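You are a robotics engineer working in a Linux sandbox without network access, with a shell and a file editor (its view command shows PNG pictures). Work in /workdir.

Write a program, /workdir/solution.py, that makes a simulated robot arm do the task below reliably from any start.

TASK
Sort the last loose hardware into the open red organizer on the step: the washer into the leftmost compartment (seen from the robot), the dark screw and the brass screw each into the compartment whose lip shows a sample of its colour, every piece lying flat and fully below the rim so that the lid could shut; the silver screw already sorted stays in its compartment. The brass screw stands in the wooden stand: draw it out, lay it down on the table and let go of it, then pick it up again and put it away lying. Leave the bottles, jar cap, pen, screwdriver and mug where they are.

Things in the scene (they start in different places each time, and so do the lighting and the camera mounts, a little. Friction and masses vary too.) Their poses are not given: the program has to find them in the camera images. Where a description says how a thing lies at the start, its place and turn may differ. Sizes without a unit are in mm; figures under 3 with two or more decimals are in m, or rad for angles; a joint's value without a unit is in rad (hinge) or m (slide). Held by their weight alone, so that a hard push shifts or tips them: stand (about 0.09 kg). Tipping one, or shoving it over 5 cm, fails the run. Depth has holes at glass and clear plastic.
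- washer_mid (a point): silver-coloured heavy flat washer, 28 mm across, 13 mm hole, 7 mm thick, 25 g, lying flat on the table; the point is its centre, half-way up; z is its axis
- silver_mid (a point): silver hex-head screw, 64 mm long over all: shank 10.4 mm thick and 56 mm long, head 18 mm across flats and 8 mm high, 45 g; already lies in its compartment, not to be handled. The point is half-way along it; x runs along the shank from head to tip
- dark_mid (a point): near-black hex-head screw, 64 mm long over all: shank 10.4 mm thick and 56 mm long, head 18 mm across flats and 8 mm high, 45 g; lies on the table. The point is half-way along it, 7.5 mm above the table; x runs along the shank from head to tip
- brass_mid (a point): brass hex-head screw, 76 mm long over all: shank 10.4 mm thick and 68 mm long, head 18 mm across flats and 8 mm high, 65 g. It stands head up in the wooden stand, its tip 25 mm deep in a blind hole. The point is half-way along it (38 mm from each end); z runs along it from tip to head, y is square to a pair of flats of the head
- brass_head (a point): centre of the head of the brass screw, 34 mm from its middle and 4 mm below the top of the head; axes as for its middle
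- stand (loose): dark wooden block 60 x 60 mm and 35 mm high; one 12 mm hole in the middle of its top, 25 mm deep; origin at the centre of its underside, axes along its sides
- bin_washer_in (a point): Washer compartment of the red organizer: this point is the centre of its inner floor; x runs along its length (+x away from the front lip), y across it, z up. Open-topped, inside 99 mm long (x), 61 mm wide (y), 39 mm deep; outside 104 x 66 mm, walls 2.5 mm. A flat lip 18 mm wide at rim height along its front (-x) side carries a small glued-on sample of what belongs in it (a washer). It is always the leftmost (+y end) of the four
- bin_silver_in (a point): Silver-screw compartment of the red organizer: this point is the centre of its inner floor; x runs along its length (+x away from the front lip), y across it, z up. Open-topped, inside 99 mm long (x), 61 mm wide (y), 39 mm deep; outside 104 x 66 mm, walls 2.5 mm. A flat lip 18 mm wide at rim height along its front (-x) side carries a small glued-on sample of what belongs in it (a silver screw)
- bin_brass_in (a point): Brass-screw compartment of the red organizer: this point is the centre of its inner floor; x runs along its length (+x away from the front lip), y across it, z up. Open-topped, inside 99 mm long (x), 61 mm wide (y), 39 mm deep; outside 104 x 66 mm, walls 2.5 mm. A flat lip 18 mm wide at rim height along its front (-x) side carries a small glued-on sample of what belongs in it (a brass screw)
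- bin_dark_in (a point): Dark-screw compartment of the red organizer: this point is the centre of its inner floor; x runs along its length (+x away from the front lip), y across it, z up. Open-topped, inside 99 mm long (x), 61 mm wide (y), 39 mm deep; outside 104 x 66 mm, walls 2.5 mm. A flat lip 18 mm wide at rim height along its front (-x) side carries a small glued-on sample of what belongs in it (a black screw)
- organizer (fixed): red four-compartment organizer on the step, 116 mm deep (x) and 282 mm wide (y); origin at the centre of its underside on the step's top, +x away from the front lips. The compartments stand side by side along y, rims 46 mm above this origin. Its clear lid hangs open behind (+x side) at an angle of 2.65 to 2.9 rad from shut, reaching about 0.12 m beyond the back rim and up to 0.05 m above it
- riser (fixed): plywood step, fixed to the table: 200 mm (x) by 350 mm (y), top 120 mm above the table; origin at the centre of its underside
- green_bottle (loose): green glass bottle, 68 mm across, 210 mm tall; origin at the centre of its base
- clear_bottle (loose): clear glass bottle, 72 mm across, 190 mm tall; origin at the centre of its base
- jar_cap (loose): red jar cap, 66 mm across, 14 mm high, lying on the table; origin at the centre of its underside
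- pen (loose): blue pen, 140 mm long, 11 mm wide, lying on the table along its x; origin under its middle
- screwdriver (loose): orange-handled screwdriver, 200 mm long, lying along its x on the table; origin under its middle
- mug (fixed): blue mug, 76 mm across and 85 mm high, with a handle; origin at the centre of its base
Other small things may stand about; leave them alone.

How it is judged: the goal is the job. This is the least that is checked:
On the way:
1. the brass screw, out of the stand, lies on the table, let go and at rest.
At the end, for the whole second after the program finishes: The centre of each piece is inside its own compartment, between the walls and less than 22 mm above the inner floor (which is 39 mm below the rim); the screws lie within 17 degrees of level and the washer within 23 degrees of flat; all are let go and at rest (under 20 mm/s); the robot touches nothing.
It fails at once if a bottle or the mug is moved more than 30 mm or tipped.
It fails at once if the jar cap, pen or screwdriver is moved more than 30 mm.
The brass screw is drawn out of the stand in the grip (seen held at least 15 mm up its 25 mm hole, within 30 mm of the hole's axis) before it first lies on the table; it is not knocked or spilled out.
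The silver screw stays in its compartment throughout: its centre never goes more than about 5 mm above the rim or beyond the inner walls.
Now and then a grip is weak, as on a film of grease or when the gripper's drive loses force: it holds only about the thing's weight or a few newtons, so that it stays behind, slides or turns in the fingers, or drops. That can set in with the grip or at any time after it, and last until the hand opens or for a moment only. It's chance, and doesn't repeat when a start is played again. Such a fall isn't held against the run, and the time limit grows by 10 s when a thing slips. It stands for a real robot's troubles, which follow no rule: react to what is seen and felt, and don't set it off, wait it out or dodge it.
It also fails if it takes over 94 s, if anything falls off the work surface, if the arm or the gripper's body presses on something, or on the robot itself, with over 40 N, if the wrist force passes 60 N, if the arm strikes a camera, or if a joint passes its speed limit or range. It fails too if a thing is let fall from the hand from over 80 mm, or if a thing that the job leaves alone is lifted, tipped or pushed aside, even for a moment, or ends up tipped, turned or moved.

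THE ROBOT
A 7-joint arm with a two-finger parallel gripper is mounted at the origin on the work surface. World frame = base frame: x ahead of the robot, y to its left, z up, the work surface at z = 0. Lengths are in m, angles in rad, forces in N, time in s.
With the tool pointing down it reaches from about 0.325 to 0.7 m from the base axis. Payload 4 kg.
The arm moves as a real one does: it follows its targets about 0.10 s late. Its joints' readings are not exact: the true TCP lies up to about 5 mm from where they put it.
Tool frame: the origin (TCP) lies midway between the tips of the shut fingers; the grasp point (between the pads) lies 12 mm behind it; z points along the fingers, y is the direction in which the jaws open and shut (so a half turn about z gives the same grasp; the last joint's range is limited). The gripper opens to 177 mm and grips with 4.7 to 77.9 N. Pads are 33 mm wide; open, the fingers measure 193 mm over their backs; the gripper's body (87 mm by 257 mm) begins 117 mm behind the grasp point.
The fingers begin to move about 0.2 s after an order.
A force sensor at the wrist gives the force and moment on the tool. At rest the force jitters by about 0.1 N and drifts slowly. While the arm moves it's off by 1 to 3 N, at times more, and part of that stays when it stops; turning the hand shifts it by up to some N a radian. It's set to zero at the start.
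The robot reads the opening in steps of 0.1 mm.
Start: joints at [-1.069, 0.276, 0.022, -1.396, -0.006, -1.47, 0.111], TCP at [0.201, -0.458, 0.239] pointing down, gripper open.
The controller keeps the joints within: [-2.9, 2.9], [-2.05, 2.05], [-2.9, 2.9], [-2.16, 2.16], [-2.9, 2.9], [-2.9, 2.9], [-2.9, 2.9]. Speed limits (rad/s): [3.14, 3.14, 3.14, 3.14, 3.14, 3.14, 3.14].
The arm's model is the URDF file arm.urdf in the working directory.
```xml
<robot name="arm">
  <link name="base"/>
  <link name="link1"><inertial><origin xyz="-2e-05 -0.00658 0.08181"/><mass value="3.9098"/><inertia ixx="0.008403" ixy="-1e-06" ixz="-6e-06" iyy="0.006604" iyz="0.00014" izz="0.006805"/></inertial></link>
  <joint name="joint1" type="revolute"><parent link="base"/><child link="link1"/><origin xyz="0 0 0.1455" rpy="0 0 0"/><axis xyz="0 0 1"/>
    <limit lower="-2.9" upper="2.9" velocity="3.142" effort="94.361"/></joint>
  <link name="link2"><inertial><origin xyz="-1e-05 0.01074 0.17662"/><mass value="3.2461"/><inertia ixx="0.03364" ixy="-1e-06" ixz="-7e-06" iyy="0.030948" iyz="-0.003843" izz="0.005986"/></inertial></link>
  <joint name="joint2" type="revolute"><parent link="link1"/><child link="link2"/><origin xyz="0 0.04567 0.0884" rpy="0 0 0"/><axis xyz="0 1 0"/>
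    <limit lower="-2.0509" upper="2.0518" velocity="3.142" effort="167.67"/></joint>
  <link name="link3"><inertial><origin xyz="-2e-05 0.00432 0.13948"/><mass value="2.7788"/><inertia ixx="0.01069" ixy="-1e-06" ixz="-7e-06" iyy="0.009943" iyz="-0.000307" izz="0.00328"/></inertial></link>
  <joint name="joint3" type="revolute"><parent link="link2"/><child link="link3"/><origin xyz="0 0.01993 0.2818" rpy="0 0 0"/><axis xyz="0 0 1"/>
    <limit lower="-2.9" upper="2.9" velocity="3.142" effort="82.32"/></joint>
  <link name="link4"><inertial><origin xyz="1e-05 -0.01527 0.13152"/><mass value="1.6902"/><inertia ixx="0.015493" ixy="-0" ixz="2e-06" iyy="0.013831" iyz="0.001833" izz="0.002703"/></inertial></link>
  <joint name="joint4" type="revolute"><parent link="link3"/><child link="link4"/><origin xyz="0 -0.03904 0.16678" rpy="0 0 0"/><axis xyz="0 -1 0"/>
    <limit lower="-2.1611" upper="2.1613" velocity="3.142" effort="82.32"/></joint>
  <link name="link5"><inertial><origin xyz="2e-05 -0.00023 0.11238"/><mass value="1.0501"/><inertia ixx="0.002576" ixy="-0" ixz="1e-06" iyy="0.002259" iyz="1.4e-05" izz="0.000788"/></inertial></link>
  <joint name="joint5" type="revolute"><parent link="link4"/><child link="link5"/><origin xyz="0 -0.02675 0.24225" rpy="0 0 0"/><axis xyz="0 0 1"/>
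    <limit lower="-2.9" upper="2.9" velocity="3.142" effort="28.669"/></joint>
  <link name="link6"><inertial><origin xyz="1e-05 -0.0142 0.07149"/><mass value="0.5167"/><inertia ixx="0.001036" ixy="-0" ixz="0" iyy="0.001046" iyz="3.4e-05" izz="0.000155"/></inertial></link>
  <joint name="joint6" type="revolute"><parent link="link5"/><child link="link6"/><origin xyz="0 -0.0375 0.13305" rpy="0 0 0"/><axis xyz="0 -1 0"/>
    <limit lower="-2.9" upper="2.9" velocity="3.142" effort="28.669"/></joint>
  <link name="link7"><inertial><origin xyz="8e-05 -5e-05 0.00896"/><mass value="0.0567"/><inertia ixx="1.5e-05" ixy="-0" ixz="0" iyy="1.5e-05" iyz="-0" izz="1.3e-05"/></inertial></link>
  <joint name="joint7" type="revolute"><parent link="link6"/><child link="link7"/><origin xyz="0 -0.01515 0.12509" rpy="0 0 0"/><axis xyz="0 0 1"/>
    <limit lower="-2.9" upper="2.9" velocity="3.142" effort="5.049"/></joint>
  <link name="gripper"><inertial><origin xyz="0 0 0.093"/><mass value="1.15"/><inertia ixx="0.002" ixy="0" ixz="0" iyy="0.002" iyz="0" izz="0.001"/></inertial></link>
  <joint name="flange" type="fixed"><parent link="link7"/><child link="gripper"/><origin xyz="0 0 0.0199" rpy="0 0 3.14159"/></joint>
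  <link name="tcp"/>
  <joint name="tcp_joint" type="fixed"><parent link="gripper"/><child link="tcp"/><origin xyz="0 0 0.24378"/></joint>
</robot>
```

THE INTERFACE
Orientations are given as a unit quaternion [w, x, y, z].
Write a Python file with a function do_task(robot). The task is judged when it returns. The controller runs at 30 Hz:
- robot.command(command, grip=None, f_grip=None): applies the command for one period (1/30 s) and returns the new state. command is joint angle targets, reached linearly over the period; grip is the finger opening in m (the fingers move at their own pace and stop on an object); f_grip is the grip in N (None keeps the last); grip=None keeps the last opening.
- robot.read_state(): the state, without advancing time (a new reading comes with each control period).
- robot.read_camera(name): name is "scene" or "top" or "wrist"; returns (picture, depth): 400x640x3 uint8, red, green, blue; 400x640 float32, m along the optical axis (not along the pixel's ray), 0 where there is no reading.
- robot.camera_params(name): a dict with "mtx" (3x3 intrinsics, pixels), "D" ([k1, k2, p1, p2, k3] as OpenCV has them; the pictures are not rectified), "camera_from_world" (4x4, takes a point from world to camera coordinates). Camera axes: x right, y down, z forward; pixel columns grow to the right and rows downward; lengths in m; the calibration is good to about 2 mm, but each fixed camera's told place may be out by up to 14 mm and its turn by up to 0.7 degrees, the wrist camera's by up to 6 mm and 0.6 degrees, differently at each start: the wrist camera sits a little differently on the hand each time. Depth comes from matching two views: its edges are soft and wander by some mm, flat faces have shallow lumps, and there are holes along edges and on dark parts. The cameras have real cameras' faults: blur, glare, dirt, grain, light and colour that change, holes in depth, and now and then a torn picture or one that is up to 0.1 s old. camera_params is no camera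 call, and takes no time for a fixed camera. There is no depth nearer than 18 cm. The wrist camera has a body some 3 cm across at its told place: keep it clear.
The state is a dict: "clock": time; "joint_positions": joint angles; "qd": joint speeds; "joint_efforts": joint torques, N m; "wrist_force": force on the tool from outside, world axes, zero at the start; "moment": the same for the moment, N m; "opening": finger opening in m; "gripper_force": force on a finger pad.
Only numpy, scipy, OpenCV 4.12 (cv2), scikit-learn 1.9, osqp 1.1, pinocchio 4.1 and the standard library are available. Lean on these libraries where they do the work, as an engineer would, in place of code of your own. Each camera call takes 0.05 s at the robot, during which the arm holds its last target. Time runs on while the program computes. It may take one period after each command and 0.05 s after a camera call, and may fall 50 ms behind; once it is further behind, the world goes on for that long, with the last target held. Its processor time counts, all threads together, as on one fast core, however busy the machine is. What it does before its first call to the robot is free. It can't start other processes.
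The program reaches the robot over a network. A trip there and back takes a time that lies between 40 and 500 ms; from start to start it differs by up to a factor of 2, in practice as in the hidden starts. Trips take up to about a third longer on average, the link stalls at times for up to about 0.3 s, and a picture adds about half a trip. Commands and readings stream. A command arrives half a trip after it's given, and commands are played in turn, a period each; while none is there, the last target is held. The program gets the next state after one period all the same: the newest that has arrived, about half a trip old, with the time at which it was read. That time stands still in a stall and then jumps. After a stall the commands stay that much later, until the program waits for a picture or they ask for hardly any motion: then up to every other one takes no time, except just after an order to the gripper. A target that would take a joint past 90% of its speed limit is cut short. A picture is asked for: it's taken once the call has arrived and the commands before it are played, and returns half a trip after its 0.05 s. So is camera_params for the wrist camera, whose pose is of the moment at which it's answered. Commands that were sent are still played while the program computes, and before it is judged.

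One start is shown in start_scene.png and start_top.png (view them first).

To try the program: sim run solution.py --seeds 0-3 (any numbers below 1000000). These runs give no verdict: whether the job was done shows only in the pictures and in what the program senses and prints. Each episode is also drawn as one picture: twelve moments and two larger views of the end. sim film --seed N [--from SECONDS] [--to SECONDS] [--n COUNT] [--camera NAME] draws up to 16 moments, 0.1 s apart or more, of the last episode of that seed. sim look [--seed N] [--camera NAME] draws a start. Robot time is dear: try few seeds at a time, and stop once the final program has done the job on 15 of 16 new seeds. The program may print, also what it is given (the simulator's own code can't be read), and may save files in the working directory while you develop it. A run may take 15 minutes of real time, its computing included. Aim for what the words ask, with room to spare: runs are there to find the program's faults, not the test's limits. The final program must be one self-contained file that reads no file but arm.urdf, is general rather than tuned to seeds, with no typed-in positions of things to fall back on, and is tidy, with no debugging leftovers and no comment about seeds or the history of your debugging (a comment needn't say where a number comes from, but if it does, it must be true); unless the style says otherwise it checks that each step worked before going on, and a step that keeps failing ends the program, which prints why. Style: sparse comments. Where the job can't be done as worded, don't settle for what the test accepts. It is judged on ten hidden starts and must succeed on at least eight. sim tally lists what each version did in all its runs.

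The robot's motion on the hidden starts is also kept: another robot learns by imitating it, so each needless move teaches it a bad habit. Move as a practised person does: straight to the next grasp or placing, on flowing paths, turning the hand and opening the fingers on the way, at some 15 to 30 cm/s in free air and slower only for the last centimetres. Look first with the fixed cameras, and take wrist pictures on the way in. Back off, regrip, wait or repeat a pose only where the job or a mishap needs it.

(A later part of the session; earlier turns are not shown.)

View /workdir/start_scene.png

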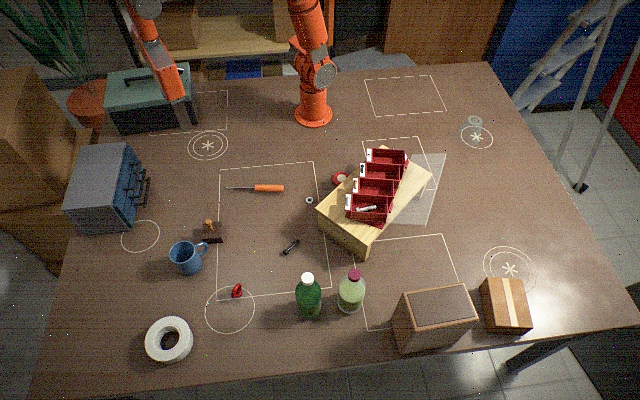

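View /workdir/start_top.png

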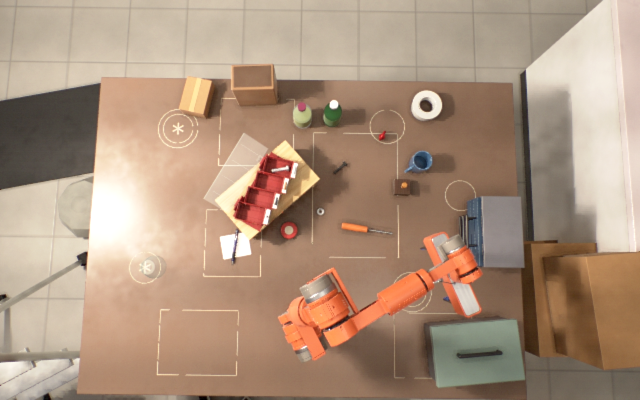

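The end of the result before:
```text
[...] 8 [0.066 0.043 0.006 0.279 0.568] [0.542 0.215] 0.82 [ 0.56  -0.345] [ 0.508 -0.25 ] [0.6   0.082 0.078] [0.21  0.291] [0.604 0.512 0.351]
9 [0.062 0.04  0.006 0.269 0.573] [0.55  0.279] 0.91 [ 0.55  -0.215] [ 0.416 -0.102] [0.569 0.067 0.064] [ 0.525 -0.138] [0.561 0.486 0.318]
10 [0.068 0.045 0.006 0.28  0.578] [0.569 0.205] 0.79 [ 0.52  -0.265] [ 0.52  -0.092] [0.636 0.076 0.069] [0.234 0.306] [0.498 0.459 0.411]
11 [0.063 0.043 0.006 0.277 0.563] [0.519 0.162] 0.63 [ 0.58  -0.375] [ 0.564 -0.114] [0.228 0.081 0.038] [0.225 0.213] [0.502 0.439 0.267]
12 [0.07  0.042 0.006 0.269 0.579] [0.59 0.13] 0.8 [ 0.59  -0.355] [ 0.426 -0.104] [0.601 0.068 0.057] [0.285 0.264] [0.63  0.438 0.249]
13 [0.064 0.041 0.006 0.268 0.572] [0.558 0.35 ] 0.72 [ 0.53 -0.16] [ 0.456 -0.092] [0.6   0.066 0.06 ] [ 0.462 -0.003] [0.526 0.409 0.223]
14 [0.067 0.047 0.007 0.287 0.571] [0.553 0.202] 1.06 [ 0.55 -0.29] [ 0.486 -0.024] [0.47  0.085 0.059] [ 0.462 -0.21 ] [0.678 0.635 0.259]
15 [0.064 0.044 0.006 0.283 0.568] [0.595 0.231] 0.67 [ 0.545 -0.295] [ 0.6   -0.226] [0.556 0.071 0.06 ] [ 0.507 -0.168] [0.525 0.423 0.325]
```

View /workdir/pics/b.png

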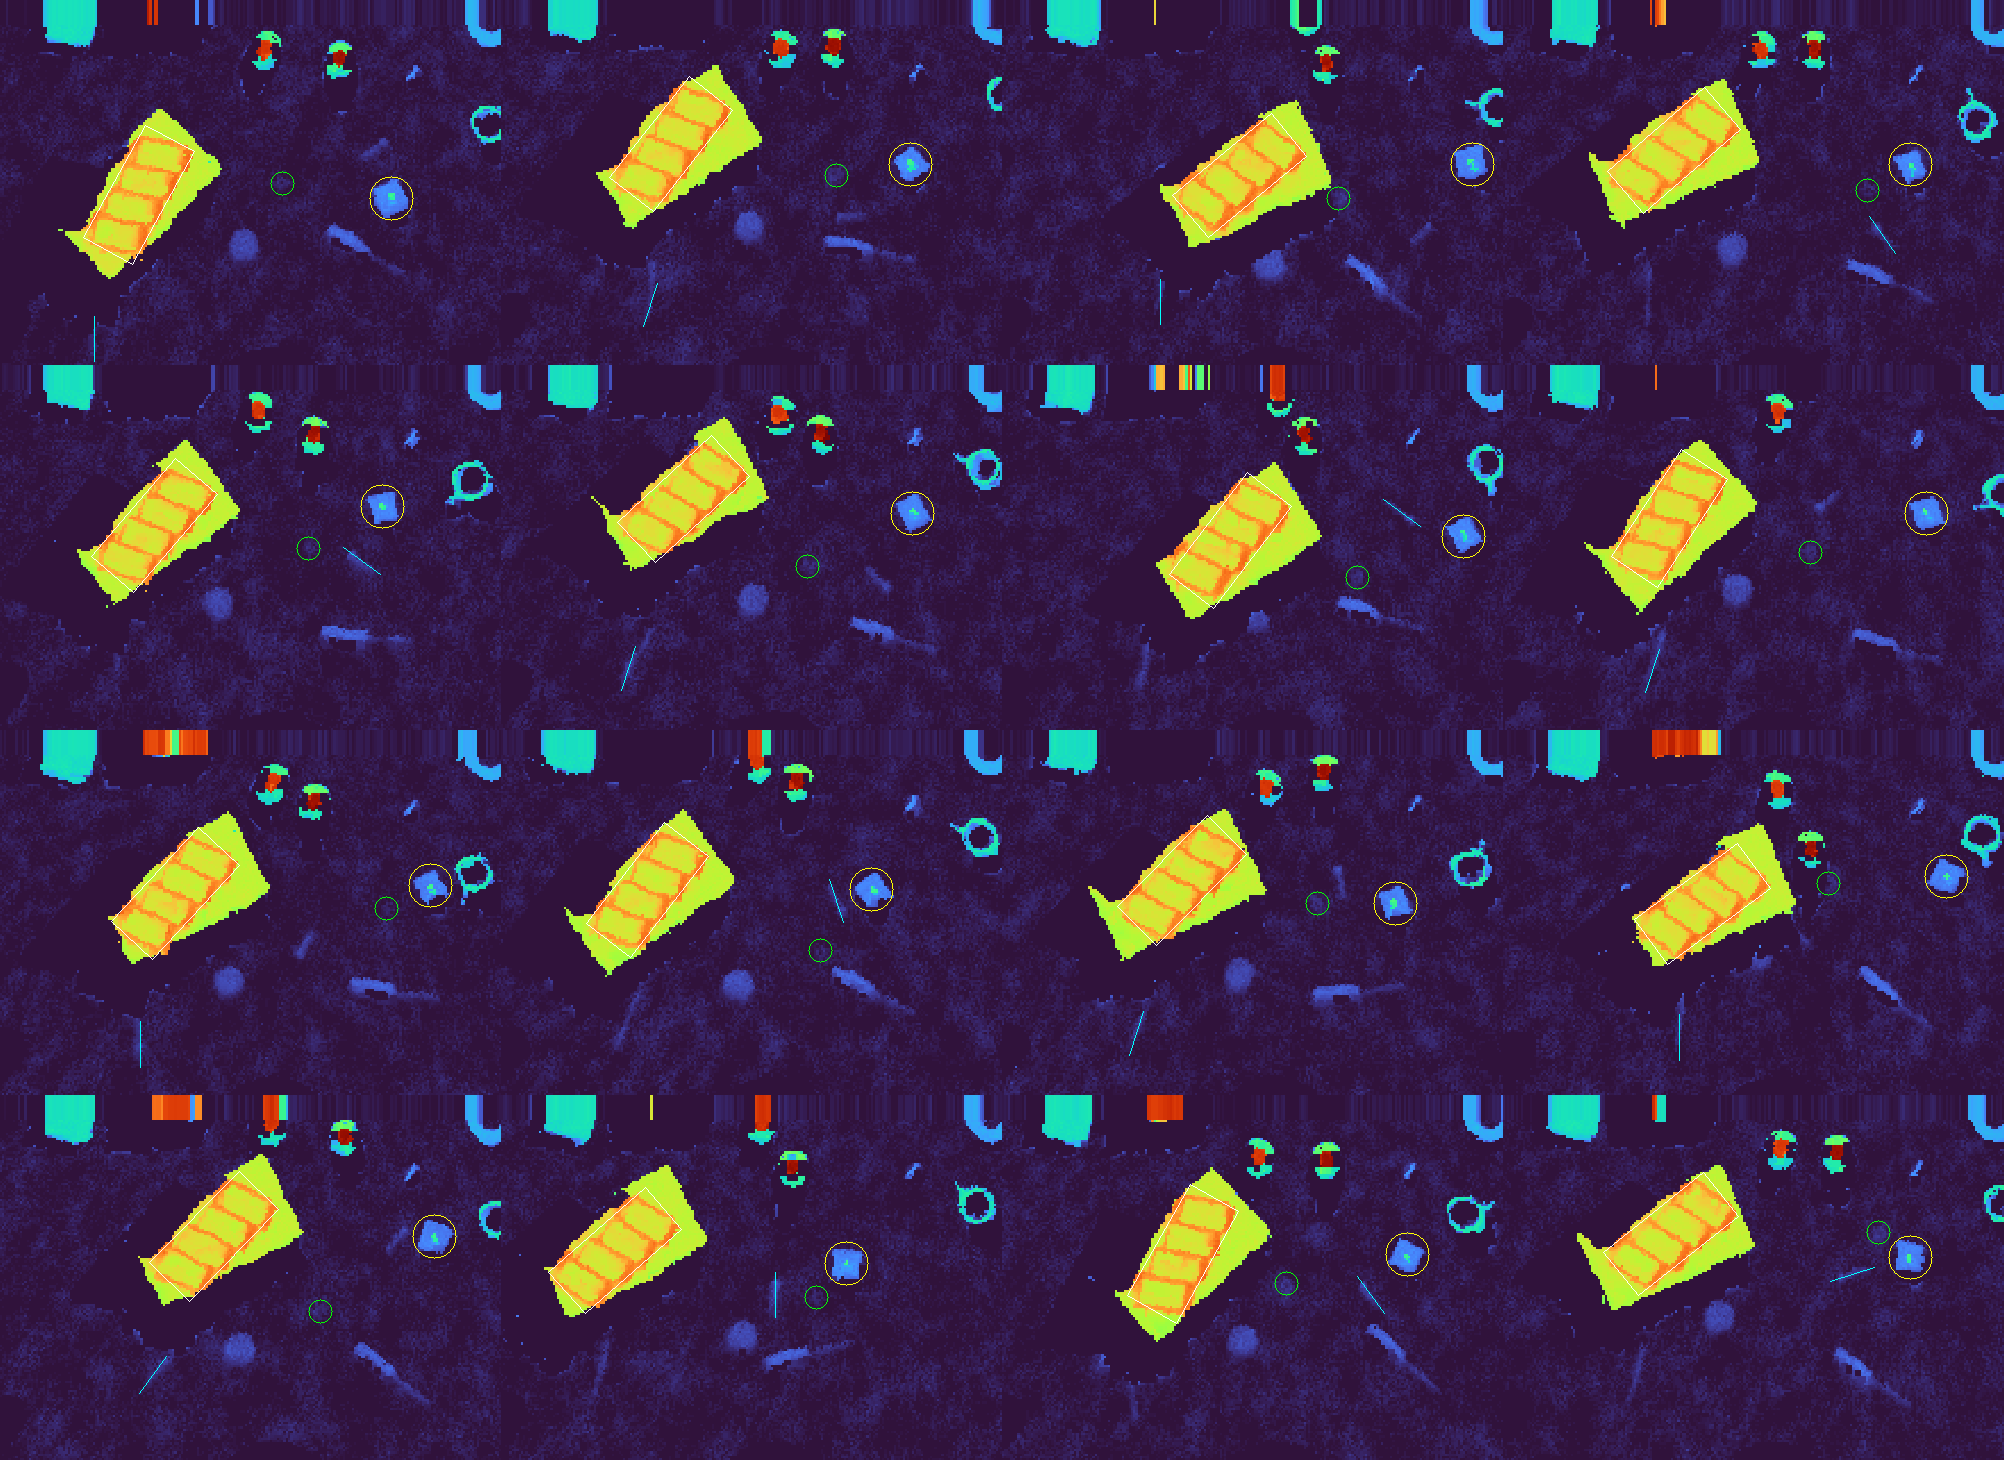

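```bash
cd /workdir; cat > dev/col.py <<'E'

import pickle
from scipy.interpolate import BSpline
def do_task(robot):
    log=[];pics=[]
    s=robot.read_state();q=s['joint_positions'].copy()
    def shot(n,tag):
        im,d=robot.read_camera(n);p=robot.camera_params(n);pics.append((tag,n,im,d,p,robot.read_state(),q.copy()));return View(n,im,d,p)
    S=Survey(shot('scene','s'),shot('top','t'));shot('wrist','w0')
    c,yaw=S.organizer();st=S.stand();w=S.candidates(WASHER)[0][0];d=[x for x in S.candidates(DARK) if x[0][1]<.1][0]
    T=fk(q);cur=np.r_[T[:3,3],np.arctan2(T[1,0],T[0,0]),0]
    def cmd(qq,g=None):
        s=robot.command(qq,grip=g);log.append((qq.copy(),s));return s
    def go(pts,g=None,v=.25):
        nonlocal cur,q
        P=np.array([cur]+pts);k=min(2,len(P)-1)
        sp=BSpline(np.r_[[0]*k,np.linspace(0,1,len(P)-k+1),[1]*k],P,k)
        X=sp(np.linspace(0,1,100));L=np.r_[0,np.cumsum(np.linalg.norm(np.diff(X,axis=0)*[1,1,1,.2,.3],axis=1))]
        n=int(max(L[-1]/v*1.5,.6)*30);u=np.arange(1,n+1)/n;u=u**3*(10-15*u+6*u*u)
        for p in sp(np.interp(u*L[-1],L,np.linspace(0,1,100))):
            q2=ik(p,q)
            if q2 is None: print('ik',p);return
            q=q2;cmd(q,g);cur=p
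        for _ in range(8):cmd(q)
    az=lambda p:np.arctan2(p[1],p[0])
    go([np.r_[st+[0,.0],.2,az(st)+np.pi/2,0]],.045)
    go([backed(np.r_[st,.08,az(st)+np.pi/2,np.pi/4],.07)],.04);shot('wrist','stand')
    go([raised(cur,.05),np.r_[d[0],.17,az(d[0])+np.pi/2,0],np.r_[d[0],.11,az(d[0])+np.pi/2,0]]);shot('wrist','dark')
    go([raised(cur,.03),np.r_[w,.14,az(w),0],np.r_[w,.11,az(w),0]],.048);shot('wrist','washer')
    b=c+rot2(yaw)@[.01,.105]
    go([np.r_[w,.26,az(w),0],np.r_[b,.26,yaw,0],np.r_[b,.22,yaw,0]],.028);shot('wrist','bin')
    pickle.dump((pics,log,c,yaw,st,w,d),open('/workdir/data/col_%d.pkl'%(int(abs(pics[1][4]['camera_from_world'][0,3])*1e6)),'wb'))
E
cat src/a_head.py src/b_view.py src/c_survey.py dev/col.py > dev/run_col.py; sim run dev/run_col.py --seeds 0-1;  sim run dev/run_col.py --seeds 9; ls -t data | head -4; ls pics
```

```text
seed 0: ran (17.48 s, 1.04 s of it while the program computed)
  peaks (forces smoothed over 0.04 s; joint_speed as a share of its limit): {'wrist_N': 2.17, 'joint_speed': 0.51}
seed 1: ran (17.02 s, 1.05 s of it while the program computed)
  peaks (forces smoothed over 0.04 s; joint_speed as a share of its limit): {'wrist_N': 1.52, 'joint_speed': 0.49}
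seed 0 drawn, picture: /workdir/pics/film_18_0.png
seed 1 drawn, picture: /workdir/pics/film_18_1.png
2 run
seed 9: ran (17.59 s, 0.99 s of it while the program computed)
  peaks (forces smoothed over 0.04 s; joint_speed as a share of its limit): {'wrist_N': 4.72, 'joint_speed': 0.49}
seed 9 drawn, picture: /workdir/pics/film_19_9.png
1 run
col_32762.pkl
col_51323.pkl
col_17668.pkl
s15.pkl
a.png
b.png
film_18_0.png
film_18_1.png
film_19_9.png
look_1.png
look_2.png
scene.png
top.png
```

```bash
cd /workdir; cat > dev/t2.py <<'E'
import pickle,time,sys,glob
exec(''.join(open(f).read() for f in ['src/a_head.py','src/b_view.py','src/c_survey.py']))
np.set_printoptions(precision=4,suppress=True,linewidth=170)
for k,f in enumerate(['col_51323','col_17668','col_32762']):
    pics,log,*_=pickle.load(open('data/%s.pkl'%f,'rb'));rows=[]
    for tag,n,im,d,p,s,q in pics[2:]:
        v=View(n,im,d,p);P=v.cloud();z=P[...,2]
        print(tag,s['joint_positions']-q,(fk(s['joint_positions'])-fk(q))[:3,3]*1e3,np.nanmedian(z[abs(z)<.015])*1e3,s['wrist_force'])
        z0=.11 if tag=='bin' else -.01
        h=cv2.applyColorMap(np.nan_to_num((z-z0)/(.1 if tag in('stand','bin') else .03)*255).clip(0,255).astype('u1'),cv2.COLORMAP_TURBO);h[d==0]=0
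        if tag!='w0':rows.append(np.hstack([im[...,::-1],h]))
    cv2.imwrite('pics/w%d.png'%k,np.vstack(rows))
    if k==0:
        for q,s in log[20:75]:print(round(s['clock'],3),fk(q)[:3,3],fk(s['joint_positions'])[:3,3],s['opening'],s['wrist_force'].round(1))
E
python dev/t2.py
```

View /workdir/pics/w0.png

View /workdir/pics/w1.png

View /workdir/pics/film_18_0.png

```text
w0 [-0.      0.0001 -0.     -0.0001  0.      0.     -0.    ] [-0.016   0.0274 -0.0728] -1.8308887 [-0.2008 -0.1755 -0.7217]
stand [ 0.0002 -0.0003 -0.0006  0.     -0.0001  0.0002  0.0012] [ 0.0302 -0.1912  0.3464] -0.49237627 [-0.7461 -0.2942 -0.4385]
dark [-0.0012 -0.0003  0.0016  0.0003 -0.0001 -0.0004 -0.001 ] [0.1868 0.1096 0.1843] -2.4583843 [-0.6896 -0.9095 -0.5084]
washer [ 0.0011 -0.0002  0.      0.0002  0.0002  0.0003  0.0012] [0.4061 0.6306 0.1484] -3.419046 [-0.2715  0.0941 -0.6924]
bin [-0.0001 -0.0001 -0.0006  0.0001 -0.0001  0.     -0.0002] [ 0.2233 -0.2994  0.1484] -0.3325206 [-0.4299 -0.5578 -0.5086]
2.217 [ 0.223  -0.4465  0.2328] [ 0.2131 -0.4511  0.2336] 0.099456 [-1.4 -0.6 -0.3]
2.25 [ 0.2256 -0.4453  0.2325] [ 0.215  -0.4502  0.2335] 0.092796 [ 0.  -0.1  0.2]
2.283 [ 0.2284 -0.444   0.2322] [ 0.217  -0.4493  0.2333] 0.086136 [ 0.2  1.  -0.2]
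2.317 [ 0.2314 -0.4426  0.2319] [ 0.2192 -0.4483  0.2332] 0.079476 [-0.6  1.2  0.8]
2.342 [ 0.2345 -0.4411  0.2316] [ 0.2209 -0.4475  0.2331] 0.074481 [ 0.   0.7 -0.7]
2.375 [ 0.2379 -0.4396  0.2313] [ 0.2233 -0.4464  0.233 ] 0.06771 [-1.3 -0.4 -0.6]
2.417 [ 0.2414 -0.438   0.2309] [ 0.2266 -0.4448  0.2328] 0.059385 [-0.1  0.3 -0.5]
2.442 [ 0.2451 -0.4363  0.2305] [ 0.2287 -0.4439  0.2327] 0.05439 [-0.4  1.  -1.6]
2.467 [ 0.2489 -0.4345  0.2301] [ 0.2309 -0.4428  0.2326] 0.050616 [-0.5  0.4 -0.5]
2.517 [ 0.2529 -0.4326  0.2297] [ 0.2357 -0.4407  0.2325] 0.046953 [-1.3 -0.4 -1. ]
2.542 [ 0.2571 -0.4307  0.2293] [ 0.2382 -0.4395  0.2325] 0.046176 [-2.2 -0.3 -0.3]
2.583 [ 0.2614 -0.4287  0.2288] [ 0.2426 -0.4375  0.2325] 0.04551 [-0.9 -0.1 -0.3]
2.617 [ 0.2659 -0.4266  0.2284] [ 0.2463 -0.4357  0.2325] 0.045288 [-0.6 -0.3 -0.6]
2.65 [ 0.2705 -0.4245  0.2279] [ 0.2501 -0.4339  0.2323] 0.045066 [-0.1 -0.1 -0.1]
2.683 [ 0.2753 -0.4223  0.2274] [ 0.2541 -0.4319  0.2318] 0.045066 [-0.6  0.2 -1.4]
2.717 [ 0.2802 -0.42    0.2269] [ 0.2582 -0.4298  0.2313] 0.045066 [ 0.2  1.7 -2. ]
2.75 [ 0.2853 -0.4177  0.2264] [ 0.2624 -0.4276  0.2307] 0.045066 [ 0.5  1.3 -2. ]
2.783 [ 0.2905 -0.4153  0.2258] [ 0.2667 -0.4252  0.23  ] 0.044955 [ 1.1  0.2 -2.3]
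2.817 [ 0.2957 -0.4129  0.2253] [ 0.2711 -0.4228  0.2292] 0.044955 [-0.2  0.5 -0.6]
2.85 [ 0.3011 -0.4104  0.2247] [ 0.2756 -0.4202  0.2283] 0.044955 [ 0.1 -1.2  0.3]
2.875 [ 0.3066 -0.4078  0.2241] [ 0.279  -0.4182  0.2277] 0.044955 [-0.1 -0.8 -0.7]
2.917 [ 0.3122 -0.4053  0.2236] [ 0.2849 -0.415   0.2268] 0.044955 [ 1. -0. -1.]
2.95 [ 0.3179 -0.4026  0.223 ] [ 0.2899 -0.4124  0.2263] 0.044955 [0.3 0.2 0.2]
2.975 [ 0.3237 -0.4     0.2224] [ 0.2938 -0.4105  0.2259] 0.044955 [ 0.  -0.2 -0.4]
2.992 [ 0.3295 -0.3973  0.2218] [ 0.2964 -0.4093  0.2256] 0.044955 [-0.8 -2.  -0.2]
3.05 [ 0.3354 -0.3946  0.2212] [ 0.306  -0.4049  0.2246] 0.044955 [-1.  -1.4  1. ]
3.075 [ 0.3413 -0.3918  0.2206] [ 0.3101 -0.403   0.2242] 0.044955 [-0.5  1.7  0.7]
3.108 [ 0.3473 -0.3891  0.2199] [ 0.3158 -0.4004  0.2236] 0.044955 [ 0.8  1.4 -0.8]
3.142 [ 0.3533 -0.3863  0.2193] [ 0.3215 -0.3978  0.223 ] 0.044955 [-0.7  0.2 -0.3]
3.183 [ 0.3594 -0.3835  0.2187] [ 0.3287 -0.3944  0.2223] 0.044955 [-0.8 -0.8 -1.2]
3.217 [ 0.3654 -0.3807  0.2181] [ 0.3346 -0.3917  0.2217] 0.044955 [-1.3 -1.7  0.3]
3.242 [ 0.3715 -0.3779  0.2174] [ 0.339  -0.3897  0.2212] 0.044955 [ 0.2 -0.8  0. ]
3.283 [ 0.3776 -0.3751  0.2168] [ 0.3465 -0.3863  0.2205] 0.044955 [ 0.4 -0.7 -0.9]
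3.317 [ 0.3836 -0.3723  0.2162] [ 0.3526 -0.3836  0.2198] 0.044955 [ 0.9 -2.6 -0.7]
3.342 [ 0.3897 -0.3695  0.2156] [ 0.3571 -0.3815  0.2194] 0.044955 [-0.3 -1.6 -1.4]
3.383 [ 0.3957 -0.3667  0.2149] [ 0.3648 -0.3782  0.2186] 0.044955 [-1.1 -0.5 -1.5]
3.417 [ 0.4017 -0.3639  0.2143] [ 0.371  -0.3755  0.218 ] 0.044955 [-2.7 -0.6  0.6]
3.433 [ 0.4076 -0.3612  0.2137] [ 0.3741 -0.3742  0.2177] 0.044955 [-0.9  0.1  1.1]
3.483 [ 0.4135 -0.3584  0.2131] [ 0.3835 -0.3702  0.2167] 0.044955 [-0.5  1.4 -1.3]
3.5 [ 0.4193 -0.3558  0.2125] [ 0.3866 -0.3689  0.2164] 0.044955 [ 0.4  0.4 -1.9]
3.542 [ 0.4251 -0.3531  0.2119] [ 0.3944 -0.3656  0.2157] 0.044955 [ 0.4 -0.8 -2.9]
3.575 [ 0.4308 -0.3505  0.2113] [ 0.4004 -0.3629  0.2151] 0.044955 [-0.  -1.  -0.8]
3.617 [ 0.4364 -0.3479  0.2107] [ 0.4078 -0.3594  0.2143] 0.044955 [-1.3 -0.6 -2.2]
3.642 [ 0.4419 -0.3454  0.2102] [ 0.4122 -0.3574  0.2138] 0.044955 [-2.1 -0.4 -2.7]
3.683 [ 0.4473 -0.3429  0.2096] [ 0.4194 -0.354   0.2131] 0.044955 [-0.6 -0.8 -0.1]
3.717 [ 0.4525 -0.3404  0.209 ] [ 0.4252 -0.3514  0.2125] 0.044955 [-1.3 -1.  -0.5]
3.742 [ 0.4577 -0.338   0.2085] [ 0.4295 -0.3494  0.2121] 0.044955 [-0.9 -1.1 -0.9]
3.783 [ 0.4627 -0.3357  0.208 ] [ 0.4365 -0.3461  0.2114] 0.044955 [-0.4 -0.8  0.8]
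3.808 [ 0.4677 -0.3334  0.2075] [ 0.4406 -0.3441  0.2109] 0.044955 [ 0.2 -0.7 -1.1]
3.85 [ 0.4724 -0.3312  0.207 ] [ 0.4475 -0.3409  0.2102] 0.044955 [ 0.8 -0.6 -0.2]
3.883 [ 0.4771 -0.3291  0.2065] [ 0.4528 -0.3383  0.2097] 0.044955 [ 0.4 -0.5 -0.9]
3.908 [ 0.4816 -0.327   0.206 ] [ 0.4568 -0.3363  0.2093] 0.044955 [ 0.4 -0.3 -1.3]
3.95 [ 0.4859 -0.325   0.2056] [ 0.4633 -0.3331  0.2087] 0.044955 [-0.6  0.4 -1.2]
3.983 [ 0.4901 -0.3231  0.2052] [ 0.4684 -0.3306  0.2082] 0.044955 [-1.9 -0.1  0.5]
4.008 [ 0.4941 -0.3212  0.2047] [ 0.4721 -0.3287  0.2078] 0.044955 [-0.8  0.6 -0.7]
w0 [-0.      0.0001 -0.     -0.0001  0.     -0.     -0.    ] [-0.0218  0.026  -0.0687] -2.9723825 [ 0.066   0.3059 -0.2408]
stand [ 0.0004 -0.0005 -0.0001  0.     -0.      0.0002  0.0014] [0.1768 0.1388 0.2101] -1.1353557 [ 0.1477  0.8173 -0.4588]
dark [-0.0008 -0.0002 -0.0003  0.0002 -0.0001 -0.0001 -0.0007] [-0.1958 -0.6556  0.1997] -3.9304328 [-0.0896  0.6575 -0.3722]
washer [ 0.0009 -0.0004 -0.0001  0.0002  0.0003 -0.0002  0.0011] [0.0674 0.4837 0.2354] -3.9982429 [ 0.1889  0.4052 -0.4591]
bin [-0.     -0.0001  0.0002  0.0001 -0.      0.0001 -0.0002] [-0.0006  0.1297  0.0959] -2.3186448 [ 0.0645  0.6533 -0.695 ]
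w0 [-0.      0.0001 -0.     -0.0001  0.     -0.     -0.    ] [-0.026   0.0283 -0.0783] -0.59536916 [-0.2282 -0.4016 -0.4762]
stand [ 0.0003 -0.0005 -0.0007  0.     -0.0001  0.0003  0.0014] [ 0.1446 -0.1089  0.3838] -2.320837 [-0.2537 -0.227  -0.713 ]
dark [-0.001  -0.0003 -0.0002  0.0003 -0.0003 -0.0005 -0.0009] [-0.1649 -0.7133  0.2704] -1.0668396 [-0.7059  0.0315 -0.5733]
washer [ 0.0006 -0.0002  0.0001  0.0001  0.0003 -0.0001  0.0008] [0.1265 0.3915 0.0926] -0.8375663 [-0.1655 -0.2258 -0.8011]
bin [-0.0001 -0.0001  0.0002  0.0003  0.     -0.     -0.0002] [0.0502 0.1558 0.1962] -0.8984698 [-0.4624  0.0163 -0.4339]
```

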